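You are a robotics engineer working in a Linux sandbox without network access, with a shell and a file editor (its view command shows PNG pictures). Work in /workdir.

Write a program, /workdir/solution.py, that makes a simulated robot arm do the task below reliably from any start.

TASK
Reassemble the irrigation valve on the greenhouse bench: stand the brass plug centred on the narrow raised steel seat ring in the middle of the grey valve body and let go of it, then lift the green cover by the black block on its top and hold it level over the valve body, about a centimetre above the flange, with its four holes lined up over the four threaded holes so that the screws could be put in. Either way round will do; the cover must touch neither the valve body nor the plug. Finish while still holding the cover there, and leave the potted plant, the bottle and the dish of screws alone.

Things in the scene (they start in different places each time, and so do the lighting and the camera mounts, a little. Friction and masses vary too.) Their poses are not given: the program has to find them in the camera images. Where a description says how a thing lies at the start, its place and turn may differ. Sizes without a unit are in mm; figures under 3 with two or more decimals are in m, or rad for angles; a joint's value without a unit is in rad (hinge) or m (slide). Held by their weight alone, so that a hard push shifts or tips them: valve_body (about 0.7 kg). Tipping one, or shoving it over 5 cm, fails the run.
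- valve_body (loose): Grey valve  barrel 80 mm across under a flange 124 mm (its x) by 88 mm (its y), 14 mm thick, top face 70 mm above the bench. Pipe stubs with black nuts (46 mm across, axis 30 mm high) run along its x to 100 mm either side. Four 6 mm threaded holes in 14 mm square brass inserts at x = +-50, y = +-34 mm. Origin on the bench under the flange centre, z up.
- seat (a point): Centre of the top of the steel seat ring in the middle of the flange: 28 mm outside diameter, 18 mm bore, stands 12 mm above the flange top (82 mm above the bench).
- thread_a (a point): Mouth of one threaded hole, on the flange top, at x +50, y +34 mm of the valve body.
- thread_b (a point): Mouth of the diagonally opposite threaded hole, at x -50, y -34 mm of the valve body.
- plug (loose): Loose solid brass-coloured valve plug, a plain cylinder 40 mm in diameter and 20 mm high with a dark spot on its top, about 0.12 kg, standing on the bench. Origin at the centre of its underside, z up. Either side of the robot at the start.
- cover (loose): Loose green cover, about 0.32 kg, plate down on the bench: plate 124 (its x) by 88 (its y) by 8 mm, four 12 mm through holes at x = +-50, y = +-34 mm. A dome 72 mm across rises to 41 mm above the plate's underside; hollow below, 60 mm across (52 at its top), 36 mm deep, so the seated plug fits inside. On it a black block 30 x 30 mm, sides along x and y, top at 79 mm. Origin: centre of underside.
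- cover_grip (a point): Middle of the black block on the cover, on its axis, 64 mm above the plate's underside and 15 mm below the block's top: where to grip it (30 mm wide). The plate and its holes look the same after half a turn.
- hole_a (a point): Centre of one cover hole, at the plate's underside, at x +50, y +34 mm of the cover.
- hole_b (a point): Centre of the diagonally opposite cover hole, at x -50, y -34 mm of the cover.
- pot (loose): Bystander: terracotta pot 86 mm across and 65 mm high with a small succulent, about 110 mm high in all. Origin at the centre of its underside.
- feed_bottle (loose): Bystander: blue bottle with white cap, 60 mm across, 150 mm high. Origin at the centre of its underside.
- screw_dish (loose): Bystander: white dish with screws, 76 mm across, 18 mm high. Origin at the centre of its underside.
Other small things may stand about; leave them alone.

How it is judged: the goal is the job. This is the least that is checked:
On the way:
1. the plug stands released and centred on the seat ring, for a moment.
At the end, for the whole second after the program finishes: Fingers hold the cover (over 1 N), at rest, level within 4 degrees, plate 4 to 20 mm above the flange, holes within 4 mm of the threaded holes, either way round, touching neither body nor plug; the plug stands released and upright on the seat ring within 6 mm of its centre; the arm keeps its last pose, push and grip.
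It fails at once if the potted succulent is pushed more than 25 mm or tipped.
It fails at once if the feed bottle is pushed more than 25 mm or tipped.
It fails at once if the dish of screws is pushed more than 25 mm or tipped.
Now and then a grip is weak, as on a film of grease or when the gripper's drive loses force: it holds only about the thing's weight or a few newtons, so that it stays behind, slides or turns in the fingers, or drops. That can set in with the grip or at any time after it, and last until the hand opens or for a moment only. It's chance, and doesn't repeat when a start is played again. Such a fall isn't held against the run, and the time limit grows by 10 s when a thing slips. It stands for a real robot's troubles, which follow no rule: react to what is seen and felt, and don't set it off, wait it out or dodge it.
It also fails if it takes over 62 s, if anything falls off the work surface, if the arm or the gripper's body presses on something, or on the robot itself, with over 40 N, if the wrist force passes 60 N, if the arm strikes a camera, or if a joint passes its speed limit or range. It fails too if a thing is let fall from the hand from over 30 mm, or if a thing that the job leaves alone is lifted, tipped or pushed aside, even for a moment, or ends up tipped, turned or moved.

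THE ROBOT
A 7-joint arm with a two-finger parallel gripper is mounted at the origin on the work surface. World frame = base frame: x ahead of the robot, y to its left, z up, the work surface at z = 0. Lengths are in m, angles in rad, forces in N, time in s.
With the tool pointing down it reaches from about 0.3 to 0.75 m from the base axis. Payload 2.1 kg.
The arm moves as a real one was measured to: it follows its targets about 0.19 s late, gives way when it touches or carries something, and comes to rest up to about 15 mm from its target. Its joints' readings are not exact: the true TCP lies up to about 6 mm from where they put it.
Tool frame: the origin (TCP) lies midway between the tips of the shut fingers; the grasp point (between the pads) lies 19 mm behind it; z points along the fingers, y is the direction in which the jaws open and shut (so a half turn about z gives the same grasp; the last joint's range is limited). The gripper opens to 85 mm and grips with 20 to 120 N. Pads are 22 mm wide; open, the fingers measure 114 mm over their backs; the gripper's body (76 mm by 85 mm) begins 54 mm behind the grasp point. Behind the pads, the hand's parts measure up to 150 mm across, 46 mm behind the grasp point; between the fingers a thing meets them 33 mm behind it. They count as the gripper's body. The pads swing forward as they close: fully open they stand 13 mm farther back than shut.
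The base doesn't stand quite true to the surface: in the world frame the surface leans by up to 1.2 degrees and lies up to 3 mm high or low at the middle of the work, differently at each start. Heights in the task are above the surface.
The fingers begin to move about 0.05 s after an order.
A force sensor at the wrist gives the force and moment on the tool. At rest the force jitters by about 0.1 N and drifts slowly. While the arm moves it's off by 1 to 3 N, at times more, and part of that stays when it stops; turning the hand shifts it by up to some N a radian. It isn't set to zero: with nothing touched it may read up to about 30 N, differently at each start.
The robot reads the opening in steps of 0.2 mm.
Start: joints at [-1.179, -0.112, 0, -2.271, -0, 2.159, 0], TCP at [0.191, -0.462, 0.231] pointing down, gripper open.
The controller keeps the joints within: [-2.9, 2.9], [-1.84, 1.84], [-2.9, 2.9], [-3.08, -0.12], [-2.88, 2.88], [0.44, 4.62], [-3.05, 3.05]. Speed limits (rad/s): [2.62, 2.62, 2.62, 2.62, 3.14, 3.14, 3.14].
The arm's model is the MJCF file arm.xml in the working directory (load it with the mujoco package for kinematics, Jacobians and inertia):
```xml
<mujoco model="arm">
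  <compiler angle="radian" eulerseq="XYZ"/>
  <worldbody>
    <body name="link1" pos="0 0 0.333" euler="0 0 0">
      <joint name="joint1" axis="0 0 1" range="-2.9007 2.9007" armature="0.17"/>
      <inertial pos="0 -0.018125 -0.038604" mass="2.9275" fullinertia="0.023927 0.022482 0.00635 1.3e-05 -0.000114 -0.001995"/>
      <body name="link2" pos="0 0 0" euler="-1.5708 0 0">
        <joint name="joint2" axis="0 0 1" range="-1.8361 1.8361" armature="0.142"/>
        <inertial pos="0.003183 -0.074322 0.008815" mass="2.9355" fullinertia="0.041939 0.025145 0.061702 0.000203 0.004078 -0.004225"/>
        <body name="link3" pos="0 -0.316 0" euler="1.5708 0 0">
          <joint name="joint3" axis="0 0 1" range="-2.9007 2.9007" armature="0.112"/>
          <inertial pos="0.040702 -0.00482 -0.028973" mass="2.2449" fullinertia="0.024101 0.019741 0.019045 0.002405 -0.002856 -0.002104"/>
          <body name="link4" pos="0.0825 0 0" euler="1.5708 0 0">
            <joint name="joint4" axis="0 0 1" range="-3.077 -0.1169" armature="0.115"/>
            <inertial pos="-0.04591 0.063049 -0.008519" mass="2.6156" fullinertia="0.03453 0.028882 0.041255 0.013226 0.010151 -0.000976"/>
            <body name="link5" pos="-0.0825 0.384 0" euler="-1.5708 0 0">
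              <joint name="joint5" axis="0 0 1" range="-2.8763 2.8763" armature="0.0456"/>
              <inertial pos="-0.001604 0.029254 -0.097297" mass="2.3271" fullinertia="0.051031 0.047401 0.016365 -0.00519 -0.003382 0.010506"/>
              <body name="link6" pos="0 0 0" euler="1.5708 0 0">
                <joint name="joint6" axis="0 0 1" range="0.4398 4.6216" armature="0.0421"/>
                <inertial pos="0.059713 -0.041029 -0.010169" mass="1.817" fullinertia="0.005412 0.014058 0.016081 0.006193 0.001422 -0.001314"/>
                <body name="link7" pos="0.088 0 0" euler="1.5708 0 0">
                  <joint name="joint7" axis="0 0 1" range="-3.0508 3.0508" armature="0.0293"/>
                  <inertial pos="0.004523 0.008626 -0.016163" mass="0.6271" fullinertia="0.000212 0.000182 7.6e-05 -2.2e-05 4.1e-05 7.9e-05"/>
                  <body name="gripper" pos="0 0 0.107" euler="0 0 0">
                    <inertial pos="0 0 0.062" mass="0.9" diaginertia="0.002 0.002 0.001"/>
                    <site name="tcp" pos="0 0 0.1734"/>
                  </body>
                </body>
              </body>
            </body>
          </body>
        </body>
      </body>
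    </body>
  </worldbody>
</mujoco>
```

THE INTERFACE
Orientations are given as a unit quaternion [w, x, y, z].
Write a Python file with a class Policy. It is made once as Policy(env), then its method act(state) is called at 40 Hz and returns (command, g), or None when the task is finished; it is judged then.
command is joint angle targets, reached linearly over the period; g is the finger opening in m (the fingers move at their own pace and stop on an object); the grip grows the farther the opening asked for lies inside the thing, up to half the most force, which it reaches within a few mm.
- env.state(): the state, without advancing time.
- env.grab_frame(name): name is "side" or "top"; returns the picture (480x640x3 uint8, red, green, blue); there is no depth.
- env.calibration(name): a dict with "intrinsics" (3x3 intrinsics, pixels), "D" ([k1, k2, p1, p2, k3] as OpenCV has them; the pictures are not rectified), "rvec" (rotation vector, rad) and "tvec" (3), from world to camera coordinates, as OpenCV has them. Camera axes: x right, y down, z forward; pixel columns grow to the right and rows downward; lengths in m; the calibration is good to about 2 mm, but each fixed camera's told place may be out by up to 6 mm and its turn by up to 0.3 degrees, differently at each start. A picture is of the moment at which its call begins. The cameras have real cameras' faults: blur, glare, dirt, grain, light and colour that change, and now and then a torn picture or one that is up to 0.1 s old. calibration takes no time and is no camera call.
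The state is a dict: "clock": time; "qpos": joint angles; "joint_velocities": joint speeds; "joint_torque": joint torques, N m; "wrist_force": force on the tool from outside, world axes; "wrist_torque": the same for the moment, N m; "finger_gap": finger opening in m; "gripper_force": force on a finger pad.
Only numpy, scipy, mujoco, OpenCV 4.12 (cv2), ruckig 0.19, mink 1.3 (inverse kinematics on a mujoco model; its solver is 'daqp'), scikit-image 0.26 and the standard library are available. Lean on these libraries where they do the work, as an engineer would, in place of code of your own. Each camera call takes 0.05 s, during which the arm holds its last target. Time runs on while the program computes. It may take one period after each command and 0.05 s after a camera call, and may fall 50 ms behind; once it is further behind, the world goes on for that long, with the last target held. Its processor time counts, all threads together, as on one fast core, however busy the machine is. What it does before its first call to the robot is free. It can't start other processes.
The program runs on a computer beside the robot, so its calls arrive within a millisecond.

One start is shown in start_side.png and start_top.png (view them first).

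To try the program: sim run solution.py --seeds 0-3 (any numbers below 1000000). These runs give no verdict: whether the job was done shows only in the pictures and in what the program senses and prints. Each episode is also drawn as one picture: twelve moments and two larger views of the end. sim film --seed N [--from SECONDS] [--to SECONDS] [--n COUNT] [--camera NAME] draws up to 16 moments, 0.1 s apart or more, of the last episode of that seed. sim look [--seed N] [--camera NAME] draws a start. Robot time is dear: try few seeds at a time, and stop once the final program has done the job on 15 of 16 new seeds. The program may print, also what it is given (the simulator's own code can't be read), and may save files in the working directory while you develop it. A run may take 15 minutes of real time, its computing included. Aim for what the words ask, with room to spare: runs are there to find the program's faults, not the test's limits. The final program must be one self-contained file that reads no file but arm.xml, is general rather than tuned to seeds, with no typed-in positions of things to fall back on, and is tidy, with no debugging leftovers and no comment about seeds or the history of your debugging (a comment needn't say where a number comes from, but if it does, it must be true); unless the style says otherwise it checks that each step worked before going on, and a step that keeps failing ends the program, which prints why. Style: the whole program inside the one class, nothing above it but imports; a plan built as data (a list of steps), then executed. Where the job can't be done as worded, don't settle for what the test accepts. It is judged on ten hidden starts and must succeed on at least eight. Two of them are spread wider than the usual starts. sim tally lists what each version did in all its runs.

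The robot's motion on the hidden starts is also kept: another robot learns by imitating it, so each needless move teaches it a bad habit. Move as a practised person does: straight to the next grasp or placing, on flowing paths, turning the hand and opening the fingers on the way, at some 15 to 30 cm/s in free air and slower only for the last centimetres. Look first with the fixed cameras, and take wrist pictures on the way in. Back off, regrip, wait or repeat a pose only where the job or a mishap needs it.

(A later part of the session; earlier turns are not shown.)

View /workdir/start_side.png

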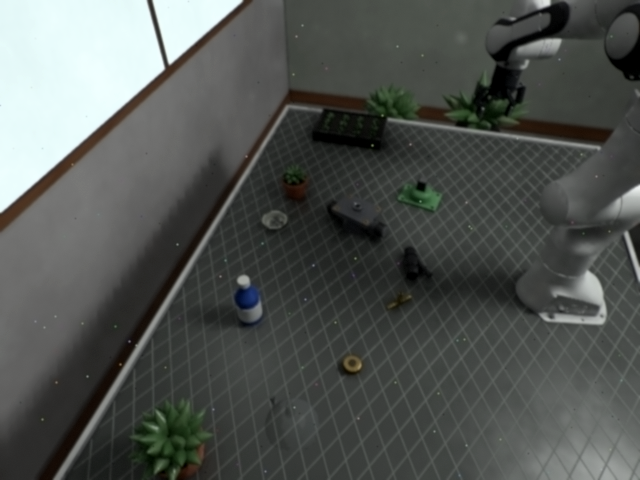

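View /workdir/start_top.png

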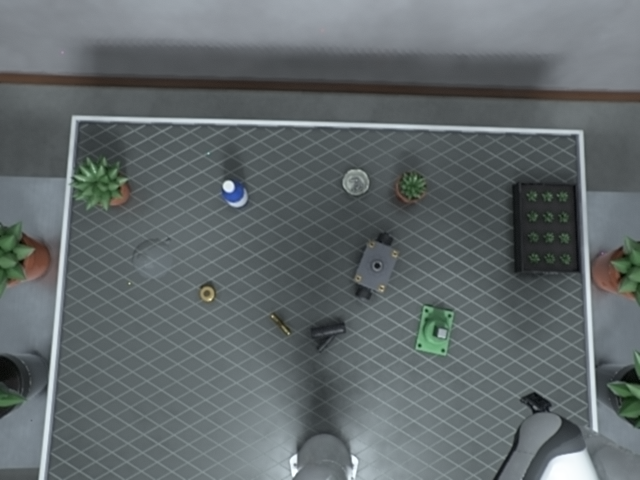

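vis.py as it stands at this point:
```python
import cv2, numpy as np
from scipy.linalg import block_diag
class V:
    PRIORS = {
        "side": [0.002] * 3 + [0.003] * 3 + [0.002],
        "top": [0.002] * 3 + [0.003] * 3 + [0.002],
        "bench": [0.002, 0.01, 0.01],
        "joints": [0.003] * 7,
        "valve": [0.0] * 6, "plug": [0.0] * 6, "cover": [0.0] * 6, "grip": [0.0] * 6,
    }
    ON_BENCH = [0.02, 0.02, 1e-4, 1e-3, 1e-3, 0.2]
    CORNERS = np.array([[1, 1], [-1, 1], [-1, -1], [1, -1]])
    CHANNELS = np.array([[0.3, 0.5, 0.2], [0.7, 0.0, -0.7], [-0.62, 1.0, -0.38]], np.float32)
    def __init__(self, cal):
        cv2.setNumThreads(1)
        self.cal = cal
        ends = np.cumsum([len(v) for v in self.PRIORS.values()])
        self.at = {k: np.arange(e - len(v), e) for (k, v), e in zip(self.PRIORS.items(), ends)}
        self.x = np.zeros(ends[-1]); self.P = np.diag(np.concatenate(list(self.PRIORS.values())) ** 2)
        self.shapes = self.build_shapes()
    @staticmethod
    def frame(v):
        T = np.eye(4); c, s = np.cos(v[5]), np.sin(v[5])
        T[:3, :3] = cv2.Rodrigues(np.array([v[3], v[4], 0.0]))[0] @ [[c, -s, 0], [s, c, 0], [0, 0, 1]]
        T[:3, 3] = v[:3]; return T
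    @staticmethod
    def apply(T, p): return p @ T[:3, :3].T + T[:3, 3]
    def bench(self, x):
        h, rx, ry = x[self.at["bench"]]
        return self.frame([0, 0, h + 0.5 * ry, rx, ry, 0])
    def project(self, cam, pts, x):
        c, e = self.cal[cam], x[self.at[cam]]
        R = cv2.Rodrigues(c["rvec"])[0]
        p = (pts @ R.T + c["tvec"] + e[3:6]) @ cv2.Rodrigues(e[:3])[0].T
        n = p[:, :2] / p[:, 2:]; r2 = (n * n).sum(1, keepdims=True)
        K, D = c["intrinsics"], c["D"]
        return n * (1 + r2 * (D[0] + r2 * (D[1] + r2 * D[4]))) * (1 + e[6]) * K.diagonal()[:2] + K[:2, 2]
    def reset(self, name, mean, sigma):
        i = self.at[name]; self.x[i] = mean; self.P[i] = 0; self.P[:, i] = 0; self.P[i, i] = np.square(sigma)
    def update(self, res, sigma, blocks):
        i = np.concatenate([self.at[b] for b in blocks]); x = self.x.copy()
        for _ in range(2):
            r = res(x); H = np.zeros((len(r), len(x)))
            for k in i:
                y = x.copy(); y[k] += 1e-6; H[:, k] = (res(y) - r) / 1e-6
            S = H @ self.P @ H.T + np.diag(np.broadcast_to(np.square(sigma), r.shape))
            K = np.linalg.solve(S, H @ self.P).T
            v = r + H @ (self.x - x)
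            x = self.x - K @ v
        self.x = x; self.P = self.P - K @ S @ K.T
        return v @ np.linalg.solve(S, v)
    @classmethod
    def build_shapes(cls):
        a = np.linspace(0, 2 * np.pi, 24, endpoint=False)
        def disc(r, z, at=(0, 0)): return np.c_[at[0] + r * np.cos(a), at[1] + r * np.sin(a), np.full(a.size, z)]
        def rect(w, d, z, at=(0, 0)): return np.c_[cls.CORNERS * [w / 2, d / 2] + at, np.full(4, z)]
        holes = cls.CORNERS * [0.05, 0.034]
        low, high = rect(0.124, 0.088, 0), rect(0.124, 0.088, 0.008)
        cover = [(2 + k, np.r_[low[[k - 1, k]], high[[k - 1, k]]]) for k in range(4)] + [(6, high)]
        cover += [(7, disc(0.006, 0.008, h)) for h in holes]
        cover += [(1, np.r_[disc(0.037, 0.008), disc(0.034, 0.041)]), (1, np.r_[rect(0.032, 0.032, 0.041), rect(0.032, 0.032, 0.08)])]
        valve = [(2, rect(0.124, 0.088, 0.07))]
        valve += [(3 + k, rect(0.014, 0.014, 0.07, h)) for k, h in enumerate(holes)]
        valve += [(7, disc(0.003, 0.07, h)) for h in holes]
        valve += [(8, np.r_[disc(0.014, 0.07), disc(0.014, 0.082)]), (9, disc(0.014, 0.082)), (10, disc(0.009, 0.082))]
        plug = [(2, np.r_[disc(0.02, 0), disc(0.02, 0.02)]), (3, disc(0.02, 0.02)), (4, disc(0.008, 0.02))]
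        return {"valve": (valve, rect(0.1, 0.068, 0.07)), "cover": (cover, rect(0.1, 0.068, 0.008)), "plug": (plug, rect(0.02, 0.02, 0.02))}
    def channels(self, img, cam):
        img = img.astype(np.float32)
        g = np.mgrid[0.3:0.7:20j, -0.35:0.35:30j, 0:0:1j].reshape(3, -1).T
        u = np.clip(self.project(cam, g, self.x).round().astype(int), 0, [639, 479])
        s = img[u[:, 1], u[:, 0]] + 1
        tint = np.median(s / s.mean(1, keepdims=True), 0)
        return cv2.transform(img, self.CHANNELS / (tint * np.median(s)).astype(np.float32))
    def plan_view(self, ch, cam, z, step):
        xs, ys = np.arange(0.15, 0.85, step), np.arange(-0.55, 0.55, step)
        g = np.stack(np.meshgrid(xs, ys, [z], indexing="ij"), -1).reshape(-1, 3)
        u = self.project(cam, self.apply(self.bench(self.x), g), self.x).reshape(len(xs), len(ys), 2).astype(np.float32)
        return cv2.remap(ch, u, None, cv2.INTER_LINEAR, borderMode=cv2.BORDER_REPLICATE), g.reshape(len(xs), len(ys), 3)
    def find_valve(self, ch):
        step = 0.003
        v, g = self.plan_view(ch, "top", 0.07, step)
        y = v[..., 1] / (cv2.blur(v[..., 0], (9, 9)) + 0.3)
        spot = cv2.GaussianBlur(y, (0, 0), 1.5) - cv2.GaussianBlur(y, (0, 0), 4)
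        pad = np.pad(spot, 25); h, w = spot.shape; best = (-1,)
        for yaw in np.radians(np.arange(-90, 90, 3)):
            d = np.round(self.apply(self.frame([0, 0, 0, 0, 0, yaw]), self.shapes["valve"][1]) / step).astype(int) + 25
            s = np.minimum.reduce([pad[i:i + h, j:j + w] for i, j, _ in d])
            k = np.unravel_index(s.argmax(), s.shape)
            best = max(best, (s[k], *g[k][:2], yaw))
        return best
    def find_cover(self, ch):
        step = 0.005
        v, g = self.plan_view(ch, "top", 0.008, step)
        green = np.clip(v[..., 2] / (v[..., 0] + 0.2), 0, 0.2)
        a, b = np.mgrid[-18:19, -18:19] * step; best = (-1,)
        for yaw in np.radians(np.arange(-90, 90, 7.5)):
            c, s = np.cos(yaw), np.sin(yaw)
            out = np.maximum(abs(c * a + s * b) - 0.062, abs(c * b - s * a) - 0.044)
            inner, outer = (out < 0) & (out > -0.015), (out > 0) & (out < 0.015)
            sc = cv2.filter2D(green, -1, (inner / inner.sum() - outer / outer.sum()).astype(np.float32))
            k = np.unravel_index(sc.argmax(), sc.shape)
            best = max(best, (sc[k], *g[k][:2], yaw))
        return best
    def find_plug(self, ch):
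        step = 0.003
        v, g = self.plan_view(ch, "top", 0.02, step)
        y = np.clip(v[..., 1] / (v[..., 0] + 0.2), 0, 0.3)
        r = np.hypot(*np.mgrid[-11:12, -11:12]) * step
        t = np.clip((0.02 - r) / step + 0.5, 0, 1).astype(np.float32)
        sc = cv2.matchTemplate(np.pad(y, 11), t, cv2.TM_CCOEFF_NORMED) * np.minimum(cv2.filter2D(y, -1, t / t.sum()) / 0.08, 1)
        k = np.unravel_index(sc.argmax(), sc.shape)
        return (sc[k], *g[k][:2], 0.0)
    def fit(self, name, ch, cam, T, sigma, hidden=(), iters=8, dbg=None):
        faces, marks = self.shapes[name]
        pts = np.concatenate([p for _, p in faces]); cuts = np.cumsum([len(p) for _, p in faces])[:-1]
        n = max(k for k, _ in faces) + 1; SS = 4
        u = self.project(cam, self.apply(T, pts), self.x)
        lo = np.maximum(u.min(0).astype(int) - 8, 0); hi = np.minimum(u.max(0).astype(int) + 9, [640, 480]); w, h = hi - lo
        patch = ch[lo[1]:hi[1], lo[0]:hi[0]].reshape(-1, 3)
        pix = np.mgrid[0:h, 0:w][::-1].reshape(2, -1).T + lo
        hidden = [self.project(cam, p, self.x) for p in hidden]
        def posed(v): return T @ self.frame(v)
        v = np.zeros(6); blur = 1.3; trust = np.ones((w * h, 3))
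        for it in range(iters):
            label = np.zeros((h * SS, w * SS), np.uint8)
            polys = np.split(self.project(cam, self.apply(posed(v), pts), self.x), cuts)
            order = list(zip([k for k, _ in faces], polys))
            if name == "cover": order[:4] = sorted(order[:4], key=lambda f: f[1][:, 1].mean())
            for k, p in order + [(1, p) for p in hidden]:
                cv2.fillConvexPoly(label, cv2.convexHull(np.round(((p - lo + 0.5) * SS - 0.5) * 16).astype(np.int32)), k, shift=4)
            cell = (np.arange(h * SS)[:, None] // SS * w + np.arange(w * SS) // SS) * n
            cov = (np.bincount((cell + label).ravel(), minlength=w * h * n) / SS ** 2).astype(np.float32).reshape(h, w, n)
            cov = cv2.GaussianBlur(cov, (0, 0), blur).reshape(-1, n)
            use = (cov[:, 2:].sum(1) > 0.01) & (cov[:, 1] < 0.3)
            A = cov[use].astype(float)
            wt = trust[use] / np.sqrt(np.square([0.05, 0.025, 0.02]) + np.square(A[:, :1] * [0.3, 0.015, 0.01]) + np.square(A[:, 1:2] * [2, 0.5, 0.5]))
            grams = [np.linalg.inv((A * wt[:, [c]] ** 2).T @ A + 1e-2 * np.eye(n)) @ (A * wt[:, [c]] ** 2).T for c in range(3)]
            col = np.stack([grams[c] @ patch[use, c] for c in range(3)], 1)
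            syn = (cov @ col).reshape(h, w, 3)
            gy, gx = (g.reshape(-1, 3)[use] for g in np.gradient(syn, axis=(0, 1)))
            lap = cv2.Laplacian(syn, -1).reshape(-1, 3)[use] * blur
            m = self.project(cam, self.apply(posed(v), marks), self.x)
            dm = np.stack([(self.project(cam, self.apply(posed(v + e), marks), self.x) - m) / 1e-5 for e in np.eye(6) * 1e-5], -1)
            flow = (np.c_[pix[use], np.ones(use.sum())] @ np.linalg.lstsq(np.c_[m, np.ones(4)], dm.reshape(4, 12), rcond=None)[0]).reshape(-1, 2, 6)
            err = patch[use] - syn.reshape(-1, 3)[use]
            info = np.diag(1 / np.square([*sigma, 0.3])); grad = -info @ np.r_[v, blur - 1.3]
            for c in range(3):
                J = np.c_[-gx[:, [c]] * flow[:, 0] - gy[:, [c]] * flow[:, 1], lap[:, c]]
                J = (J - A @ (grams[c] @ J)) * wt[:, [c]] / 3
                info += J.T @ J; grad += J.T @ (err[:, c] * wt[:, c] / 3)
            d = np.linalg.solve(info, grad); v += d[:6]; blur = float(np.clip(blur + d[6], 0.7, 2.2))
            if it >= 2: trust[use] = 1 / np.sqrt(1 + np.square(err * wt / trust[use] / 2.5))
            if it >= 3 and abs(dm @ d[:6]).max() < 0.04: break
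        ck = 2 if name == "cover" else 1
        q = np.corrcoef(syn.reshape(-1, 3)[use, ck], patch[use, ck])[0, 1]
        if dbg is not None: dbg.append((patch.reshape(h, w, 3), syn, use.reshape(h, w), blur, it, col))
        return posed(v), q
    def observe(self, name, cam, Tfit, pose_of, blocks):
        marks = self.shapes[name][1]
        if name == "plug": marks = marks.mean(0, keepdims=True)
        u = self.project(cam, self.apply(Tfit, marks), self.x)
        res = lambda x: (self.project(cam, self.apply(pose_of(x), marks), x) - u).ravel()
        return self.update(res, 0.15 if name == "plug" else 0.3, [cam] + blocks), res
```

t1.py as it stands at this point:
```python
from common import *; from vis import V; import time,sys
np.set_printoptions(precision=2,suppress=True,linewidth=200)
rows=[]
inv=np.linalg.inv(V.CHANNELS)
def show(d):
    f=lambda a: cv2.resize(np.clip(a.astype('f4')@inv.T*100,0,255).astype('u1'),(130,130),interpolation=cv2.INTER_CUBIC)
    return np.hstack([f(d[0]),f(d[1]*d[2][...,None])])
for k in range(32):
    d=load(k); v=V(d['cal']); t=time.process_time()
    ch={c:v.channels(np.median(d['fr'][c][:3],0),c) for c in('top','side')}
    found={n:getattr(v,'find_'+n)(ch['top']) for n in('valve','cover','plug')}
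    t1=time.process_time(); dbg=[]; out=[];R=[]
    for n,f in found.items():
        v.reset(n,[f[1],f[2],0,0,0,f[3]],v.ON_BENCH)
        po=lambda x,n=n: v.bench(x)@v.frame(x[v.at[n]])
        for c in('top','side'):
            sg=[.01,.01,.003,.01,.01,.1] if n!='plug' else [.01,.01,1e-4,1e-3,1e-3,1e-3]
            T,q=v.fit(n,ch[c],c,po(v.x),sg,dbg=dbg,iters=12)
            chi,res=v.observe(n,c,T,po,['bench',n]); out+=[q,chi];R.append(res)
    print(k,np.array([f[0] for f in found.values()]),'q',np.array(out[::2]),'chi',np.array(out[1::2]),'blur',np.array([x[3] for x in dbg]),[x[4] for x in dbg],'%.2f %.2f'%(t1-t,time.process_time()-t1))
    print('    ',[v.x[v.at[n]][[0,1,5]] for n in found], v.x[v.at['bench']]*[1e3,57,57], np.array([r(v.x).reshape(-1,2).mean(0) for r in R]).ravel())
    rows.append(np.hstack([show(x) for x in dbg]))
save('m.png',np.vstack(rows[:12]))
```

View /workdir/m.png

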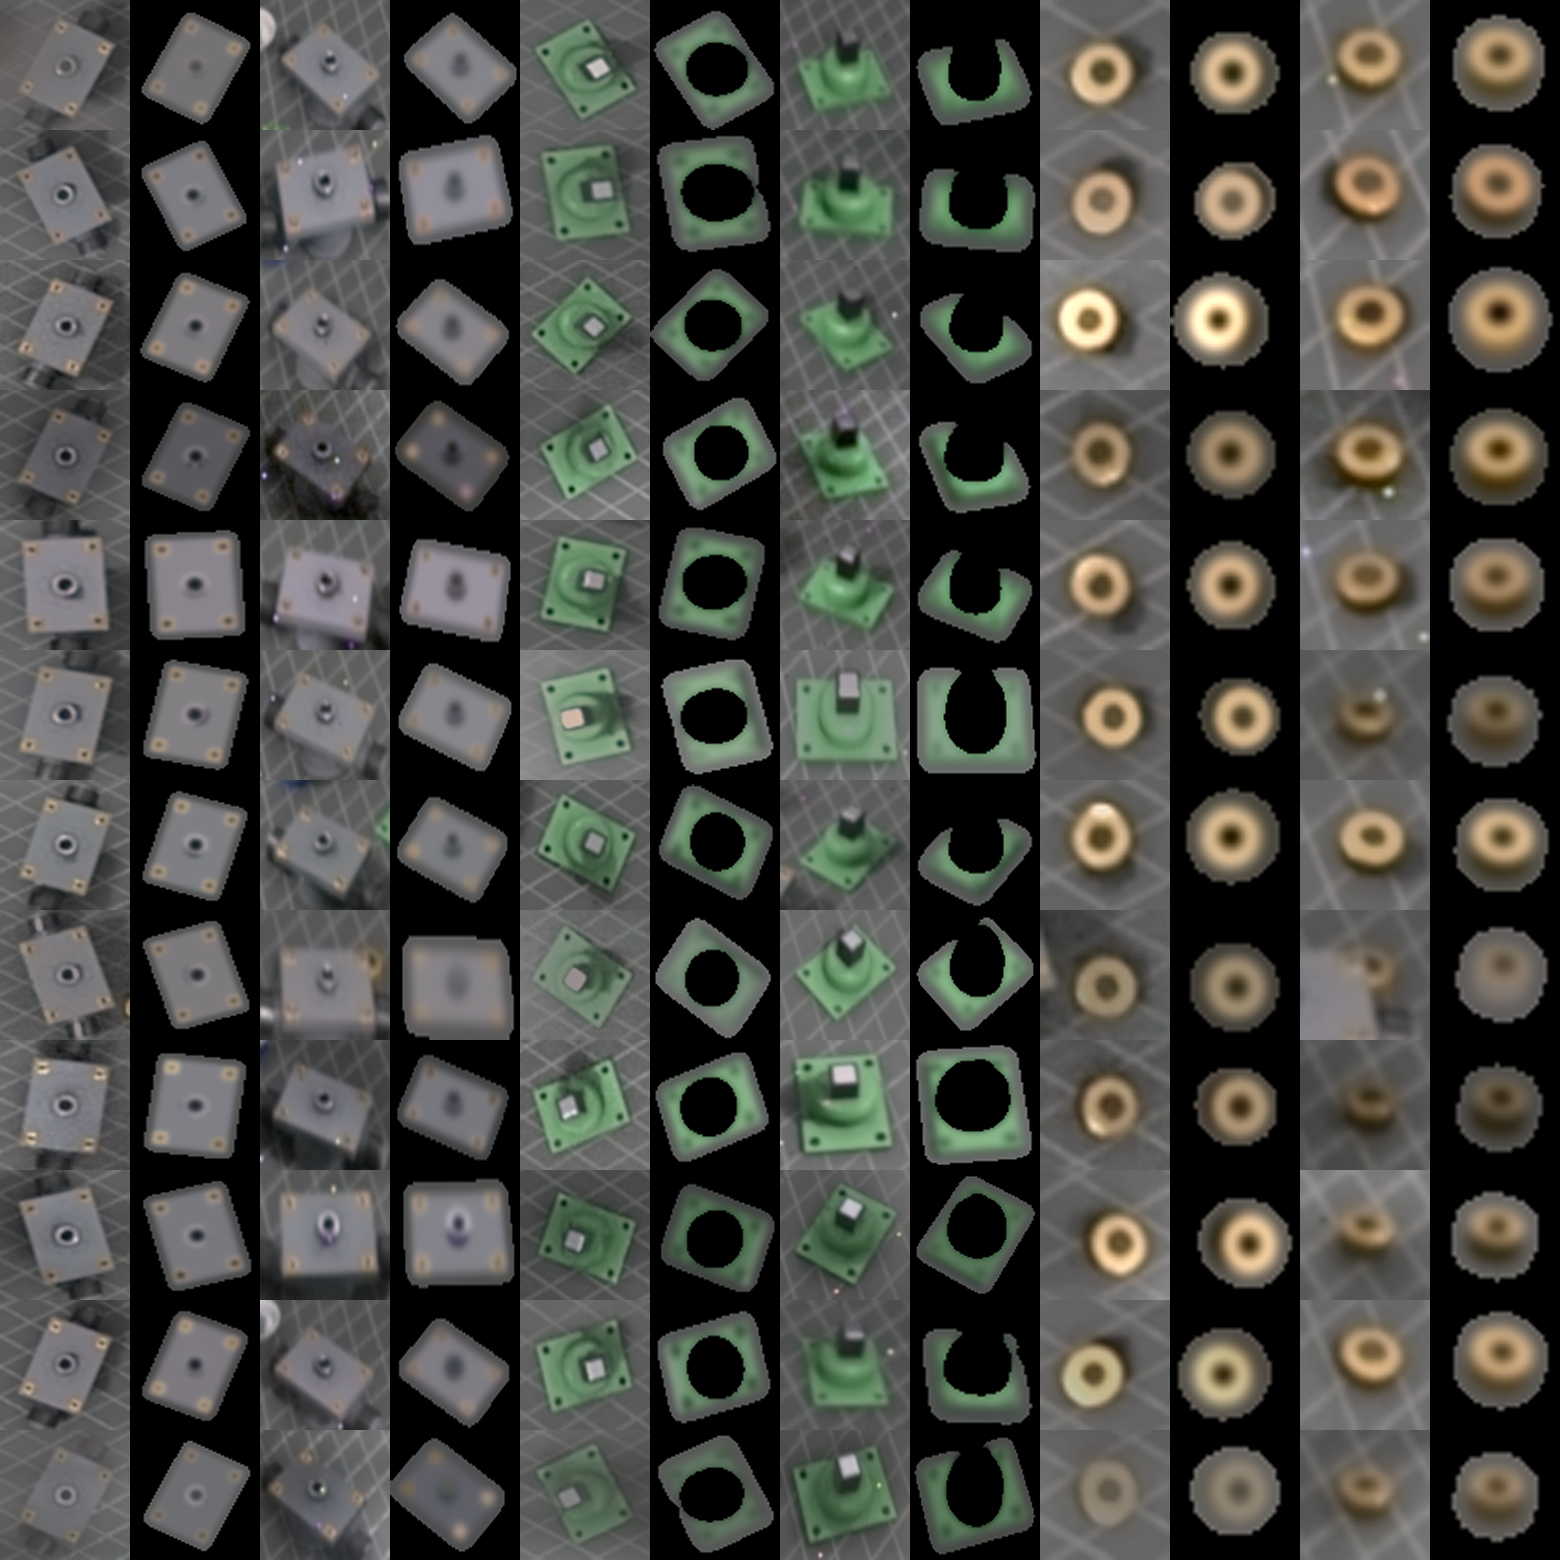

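```bash
cd /workdir; python - <<'E'
s=open('vis.py').read()
a=s.index("    def fit("); b=s.index("    def observe(")
s=s[:a]+'''    def fit(self, name, ch, cam, T, sigma, hidden=(), iters=8, dbg=None):
        faces, marks = self.shapes[name]
        pts = np.concatenate([p for _, p in faces]); cuts = np.cumsum([len(p) for _, p in faces])[:-1]
        n = max(k for k, _ in faces) + 1; SS = 4
        u = self.project(cam, self.apply(T, pts), self.x)
        lo = np.maximum(u.min(0).astype(int) - 8, 0); hi = np.minimum(u.max(0).astype(int) + 9, [640, 480]); w, h = hi - lo
        patch = ch[lo[1]:hi[1], lo[0]:hi[0]].reshape(-1, 3)
        pix = np.mgrid[0:h, 0:w][::-1].reshape(2, -1).T + lo
        hidden = [self.project(cam, p, self.x) for p in hidden]
        cell = (np.arange(h * SS)[:, None] // SS * w + np.arange(w * SS) // SS) * n
        def posed(v): return T @ self.frame(v)
        v0 = np.r_[np.zeros(6), self.BL[cam],0,0]; v=v0.copy(); trust = np.ones((w * h, 3))
        for it in range(iters):
            label = np.zeros((h * SS, w * SS), np.uint8)
            polys = np.split(self.project(cam, self.apply(posed(v), pts), self.x), cuts)
            order = list(zip([k for k, _ in faces], polys))
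            if name == "cover": order[:4] = sorted(order[:4], key=lambda f: f[1][:, 1].mean())
            for k, p in order + [(1, p) for p in hidden]:
                cv2.fillConvexPoly(label, cv2.convexHull(np.round(((p - lo + 0.5) * SS - 0.5) * 16).astype(np.int32)), k, shift=4)
            cov = (np.bincount((cell + label).ravel(), minlength=w * h * n) / SS ** 2).astype(np.float32).reshape(h, w, n)
            covs = [cv2.GaussianBlur(cov, (0, 0), b).reshape(-1, n) for b in v[6:8]]
            use = (covs[1][:, 3:].sum(1) > 0.02) & (covs[0][:, 1] < 0.3)
            m = self.project(cam, self.apply(posed(v), marks), self.x)
            dm = np.stack([(self.project(cam, self.apply(posed(v[:6] + e), marks), self.x) - m) / 1e-5 for e in np.eye(6) * 1e-5], -1)
            flow = (np.c_[pix[use], np.ones(use.sum())] @ np.linalg.lstsq(np.c_[m, np.ones(4)], dm.reshape(4, 12), rcond=None)[0]).reshape(-1, 2, 6)
            info = np.diag(1 / np.square([*sigma, 0.3, 0.3,self.CS,self.CS])); grad = -info @ (v - v0); syns=[]
            for c in range(3):
                b = min(c, 1); A = covs[b][use].astype(float)
                noise = np.sqrt(self.NOISE[c, 0] ** 2 + np.square(A[:, :3] * self.NOISE[c, 1:]).sum(1))
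                wt = trust[use, c] / noise
                AW = A.T * wt ** 2; solve = np.linalg.inv(AW @ A + 0.01 * np.eye(n)) @ AW
                syn = (covs[b] @ (solve @ patch[use, c])).reshape(h, w)
                gy, gx = (g.ravel()[use, None] for g in np.gradient(syn))
                J = np.zeros((len(A), 10)); J[:, :6] = -gx * flow[:, 0] - gy * flow[:, 1]
                J[:, 6 + b] = cv2.Laplacian(syn, -1).ravel()[use] * v[6 + b]
                err = patch[use, c] - syn.ravel()[use]
                if b: J[:,8:]=-np.c_[gx,gy]; err=err-J[:,8:]@v[8:]
                J = (J - A @ (solve @ J)) * wt[:, None] / 3
                info += J.T @ J; grad += J.T @ (err * wt / 3)
                if it >= 2: trust[use, c] = 1 / np.sqrt(1 + np.square(err / noise / 2.5))
                syns.append(syn)
            d = np.linalg.solve(info, grad); v += d; v[6:8] = np.clip(v[6:8], 0.5, 3.5)
            if it >= 3 and abs(dm @ d[:6]).max() < 0.06: break
        ck = 2 if name == "cover" else 1
        q = np.corrcoef(syns[ck].ravel()[use], patch[use, ck])[0, 1]
        if dbg is not None: dbg.append((patch.reshape(h, w, 3), np.dstack(syns), use.reshape(h, w), v, it))
        return posed(v), q
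'''+s[b:]
s=s.replace("    def __init__","""    BL={'top':[0.8,1.8],'side':[1.1,2.0]}; CS=1
    NOISE = np.array([[0.05, 0.3, 2.0, 0.4], [0.02, 0.015, 0.3, 0.03], [0.015, 0.01, 0.3, 0.08]])
    def __init__""").replace("[0.3, 0.5, 0.2]","[0.3, 0.59, 0.11]")
a=s.index("        cover = [(2"); b=s.index('        return {"valve"')
s=s[:a]+'''        cover = [(3 + k, np.r_[low[[k - 1, k]], high[[k - 1, k]]]) for k in range(4)] + [(7, high)]
        cover += [(8, disc(0.006, 0.008, h)) for h in holes]
        cover += [(2, np.r_[disc(0.036, 0.008), disc(0.036, 0.025), disc(0.028, 0.041)]), (1, np.r_[rect(0.03, 0.03, 0.041), rect(0.03, 0.03, 0.079)])]
        valve = [(3, rect(0.124, 0.088, 0.07))]
        valve += [(4 + k, rect(0.014, 0.014, 0.07, h)) for k, h in enumerate(holes)]
        valve += [(8, disc(0.003, 0.07, h)) for h in holes]
        valve += [(2, np.r_[disc(0.014, 0.07), disc(0.014, 0.082)]), (9, disc(0.009, 0.082))]
        plug = [(3, np.r_[disc(0.02, 0), disc(0.02, 0.02)]), (4, disc(0.02, 0.02)), (5, disc(0.009, 0.02))]
'''+s[b:]
open('vis.py','w').write(s)
t=open('t1.py').read()
t=t.replace("rows=[]","rows=[];ALL=[];CH=[]").replace("np.array([x[3] for x in dbg]),","").replace("    rows.append","    ALL.append([x[3][6:] for x in dbg]);CH.append(out[1::2])\n    rows.append").replace("    print('    ',","    0 and print('    ',")
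t+="print(np.mean(ALL,0),np.std(ALL,0),np.mean(CH,0),np.median(CH,0),sep='\\n')"
open('t1.py','w').write(t)
E
OMP_NUM_THREADS=1 python t1.py
```

View /workdir/m.png

```text
0 [0.04 0.11 0.83] q [0.96 0.97 0.99 1.   0.99 0.99] chi [ 0.2   3.43  0.57 11.79  0.04  1.56] blur [11, 3, 11, 4, 3, 11] 0.11 0.12
1 [0.06 0.1  0.83] q [0.96 0.95 0.98 0.99 0.99 0.98] chi [0.13 1.77 0.22 0.88 0.02 7.34] blur [4, 3, 11, 6, 3, 11] 0.10 0.10
2 [0.08 0.11 0.76] q [0.99 0.97 0.99 1.   1.   0.99] chi [ 0.16  3.62  0.61  4.11  0.45 10.83] blur [3, 7, 11, 4, 11, 4] 0.10 0.10
3 [0.07 0.12 0.81] q [0.99 0.9  0.97 0.97 0.98 0.99] chi [ 0.01  1.58  0.15 23.13  0.04  1.4 ] blur [6, 8, 11, 11, 3, 11] 0.10 0.13
4 [0.06 0.11 0.83] q [0.96 0.9  0.98 0.99 0.99 0.99] chi [0.08 2.89 0.18 1.8  0.04 0.93] blur [3, 4, 11, 11, 3, 3] 0.10 0.10
5 [0.06 0.1  0.85] q [0.95 0.97 0.98 0.99 0.99 0.99] chi [0.09 0.5  0.3  4.42 0.01 2.63] blur [3, 3, 6, 3, 7, 6] 0.09 0.08
6 [0.07 0.12 0.78] q [0.99 0.98 0.97 0.98 0.99 1.  ] chi [ 0.06  1.63  0.67 14.65  0.16  1.67] blur [10, 5, 11, 6, 8, 3] 0.09 0.12
7 [0.05 0.09 0.78] q [0.95 0.67 0.94 1.   0.99 0.9 ] chi [ 0.17  6.64  0.43 16.97  0.16 19.95] blur [3, 8, 11, 4, 6, 11] 0.10 0.11
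8 [0.07 0.11 0.79] q [0.99 0.95 0.96 0.96 0.99 0.99] chi [0.07 0.82 0.24 7.47 0.   0.08] blur [11, 5, 11, 11, 11, 3] 0.10 0.14
9 [0.06 0.11 0.81] q [0.98 0.97 0.99 0.99 0.99 0.99] chi [0.09 2.54 0.6  3.84 0.21 0.36] blur [3, 4, 11, 11, 11, 3] 0.10 0.13
10 [0.08 0.12 0.8 ] q [0.99 0.96 0.97 0.99 0.99 0.99] chi [0.03 4.74 0.45 5.02 0.21 8.81] blur [3, 11, 11, 10, 11, 6] 0.10 0.12
11 [0.04 0.09 0.85] q [0.99 0.95 0.97 0.99 0.99 0.99] chi [0.02 4.4  0.17 3.25 0.02 4.41] blur [11, 7, 11, 11, 3, 11] 0.09 0.14
12 [0.08 0.11 0.76] q [1.   0.93 0.98 0.96 1.   0.98] chi [0.06 1.53 0.1  9.32 0.04 8.67] blur [3, 11, 7, 10, 9, 3] 0.09 0.11
13 [0.06 0.1  0.78] q [0.97 0.94 0.99 0.99 1.   0.98] chi [0.06 3.19 0.17 3.91 0.08 1.16] blur [5, 4, 11, 4, 3, 5] 0.10 0.09
14 [0.07 0.11 0.82] q [0.97 0.85 0.98 0.95 0.99 0.98] chi [0.1  2.26 1.22 2.18 0.03 1.41] blur [4, 4, 11, 11, 3, 11] 0.09 0.12
15 [0.08 0.11 0.8 ] q [0.99 0.99 0.98 0.97 0.99 0.99] chi [ 0.03  1.3   0.58 42.39  0.05  7.51] blur [3, 3, 11, 11, 3, 11] 0.10 0.12
16 [0.07 0.1  0.77] q [0.99 0.99 0.95 0.99 1.   0.98] chi [0.1  3.28 0.91 5.51 0.12 0.54] blur [3, 4, 11, 7, 4, 3] 0.10 0.10
17 [0.08 0.12 0.83] q [0.98 0.93 0.98 0.99 0.86 0.97] chi [0.06 3.69 0.3  2.41 0.08 8.78] blur [3, 3, 11, 5, 11, 5] 0.10 0.10
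18 [0.04 0.09 0.83] q [0.95 0.97 0.97 0.97 1.   0.99] chi [ 0.15  3.08  0.65 13.09  0.02  6.02] blur [7, 5, 11, 10, 4, 3] 0.10 0.12
19 [0.07 0.11 0.78] q [0.99 0.98 0.99 0.97 0.99 0.99] chi [ 0.03  1.41  0.52  2.55  0.15 11.98] blur [3, 3, 11, 4, 8, 3] 0.10 0.09
20 [0.08 0.11 0.82] q [0.96 0.98 0.99 0.98 0.99 0.99] chi [0.21 2.57 0.27 2.28 0.05 5.1 ] blur [8, 4, 11, 11, 4, 3] 0.09 0.12
21 [0.07 0.12 0.75] q [1.   0.97 0.98 0.97 0.99 0.99] chi [0.16 3.02 0.11 4.01 0.02 4.65] blur [11, 4, 11, 11, 5, 3] 0.10 0.13
22 [0.08 0.12 0.79] q [1.   0.98 0.92 0.97 0.99 0.99] chi [0.02 1.41 0.14 2.73 0.03 1.04] blur [3, 4, 11, 11, 11, 3] 0.09 0.12
23 [0.07 0.12 0.78] q [0.99 0.95 0.96 0.9  0.99 0.98] chi [ 0.05  1.95  0.11 52.03  0.18 15.35] blur [11, 5, 11, 11, 11, 3] 0.10 0.13
24 [0.06 0.11 0.75] q [0.99 0.96 0.99 0.99 0.98 0.98] chi [ 0.    5.    1.53 17.38  0.08  6.55] blur [4, 4, 11, 9, 6, 9] 0.10 0.11
25 [0.07 0.11 0.8 ] q [0.99 0.99 0.96 0.98 0.85 0.91] chi [ 0.03  1.4   0.02 16.78  0.11  0.1 ] blur [3, 6, 11, 5, 11, 8] 0.10 0.11
26 [0.07 0.12 0.86] q [0.95 0.97 0.97 0.95 0.99 0.99] chi [ 0.02  5.08  0.44 12.09  0.06  0.96] blur [3, 7, 11, 11, 3, 3] 0.10 0.11
27 [0.07 0.11 0.77] q [1.   0.96 0.95 0.95 1.   0.99] chi [ 0.1   5.47  0.12 14.77  0.16  0.64] blur [5, 6, 11, 11, 11, 4] 0.09 0.12
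28 [0.06 0.11 0.81] q [0.99 0.98 0.94 0.94 0.99 0.98] chi [  0.02   1.1    0.36 166.82   0.16   1.94] blur [11, 4, 5, 11, 11, 4] 0.10 0.12
29 [0.07 0.11 0.76] q [0.98 0.99 0.99 0.99 0.99 0.99] chi [ 0.03  2.46  0.92 10.49  0.22  5.99] blur [4, 4, 11, 6, 8, 6] 0.09 0.10
30 [0.07 0.11 0.83] q [0.96 0.96 0.98 0.97 0.99 1.  ] chi [ 0.06  8.1   0.41 10.99  0.08  5.63] blur [4, 7, 11, 9, 11, 3] 0.09 0.12
31 [0.07 0.12 0.83] q [0.98 0.97 0.98 0.98 0.98 1.  ] chi [ 0.15  5.72  1.05 12.85  0.08  7.4 ] blur [11, 4, 11, 5, 3, 4] 0.10 0.10
[[ 0.64  2.18  0.03 -0.  ]
 [ 1.27  2.46 -0.1  -0.02]
 [ 0.93  2.9   0.02 -0.  ]
 [ 1.27  2.88 -0.21 -0.54]
 [ 0.83  2.17 -0.04 -0.04]
 [ 1.04  2.42 -0.05  0.07]]
[[0.09 0.15 0.13 0.11]
 [0.51 0.13 0.28 0.31]
 [0.44 0.24 0.61 0.41]
 [0.52 0.18 0.75 0.5 ]
 [0.1  0.43 0.8  0.46]
 [0.17 0.22 0.29 0.34]]
[ 0.08  3.05  0.45 15.69  0.1   5.04]
[0.06 2.73 0.38 8.39 0.08 4.53]
```

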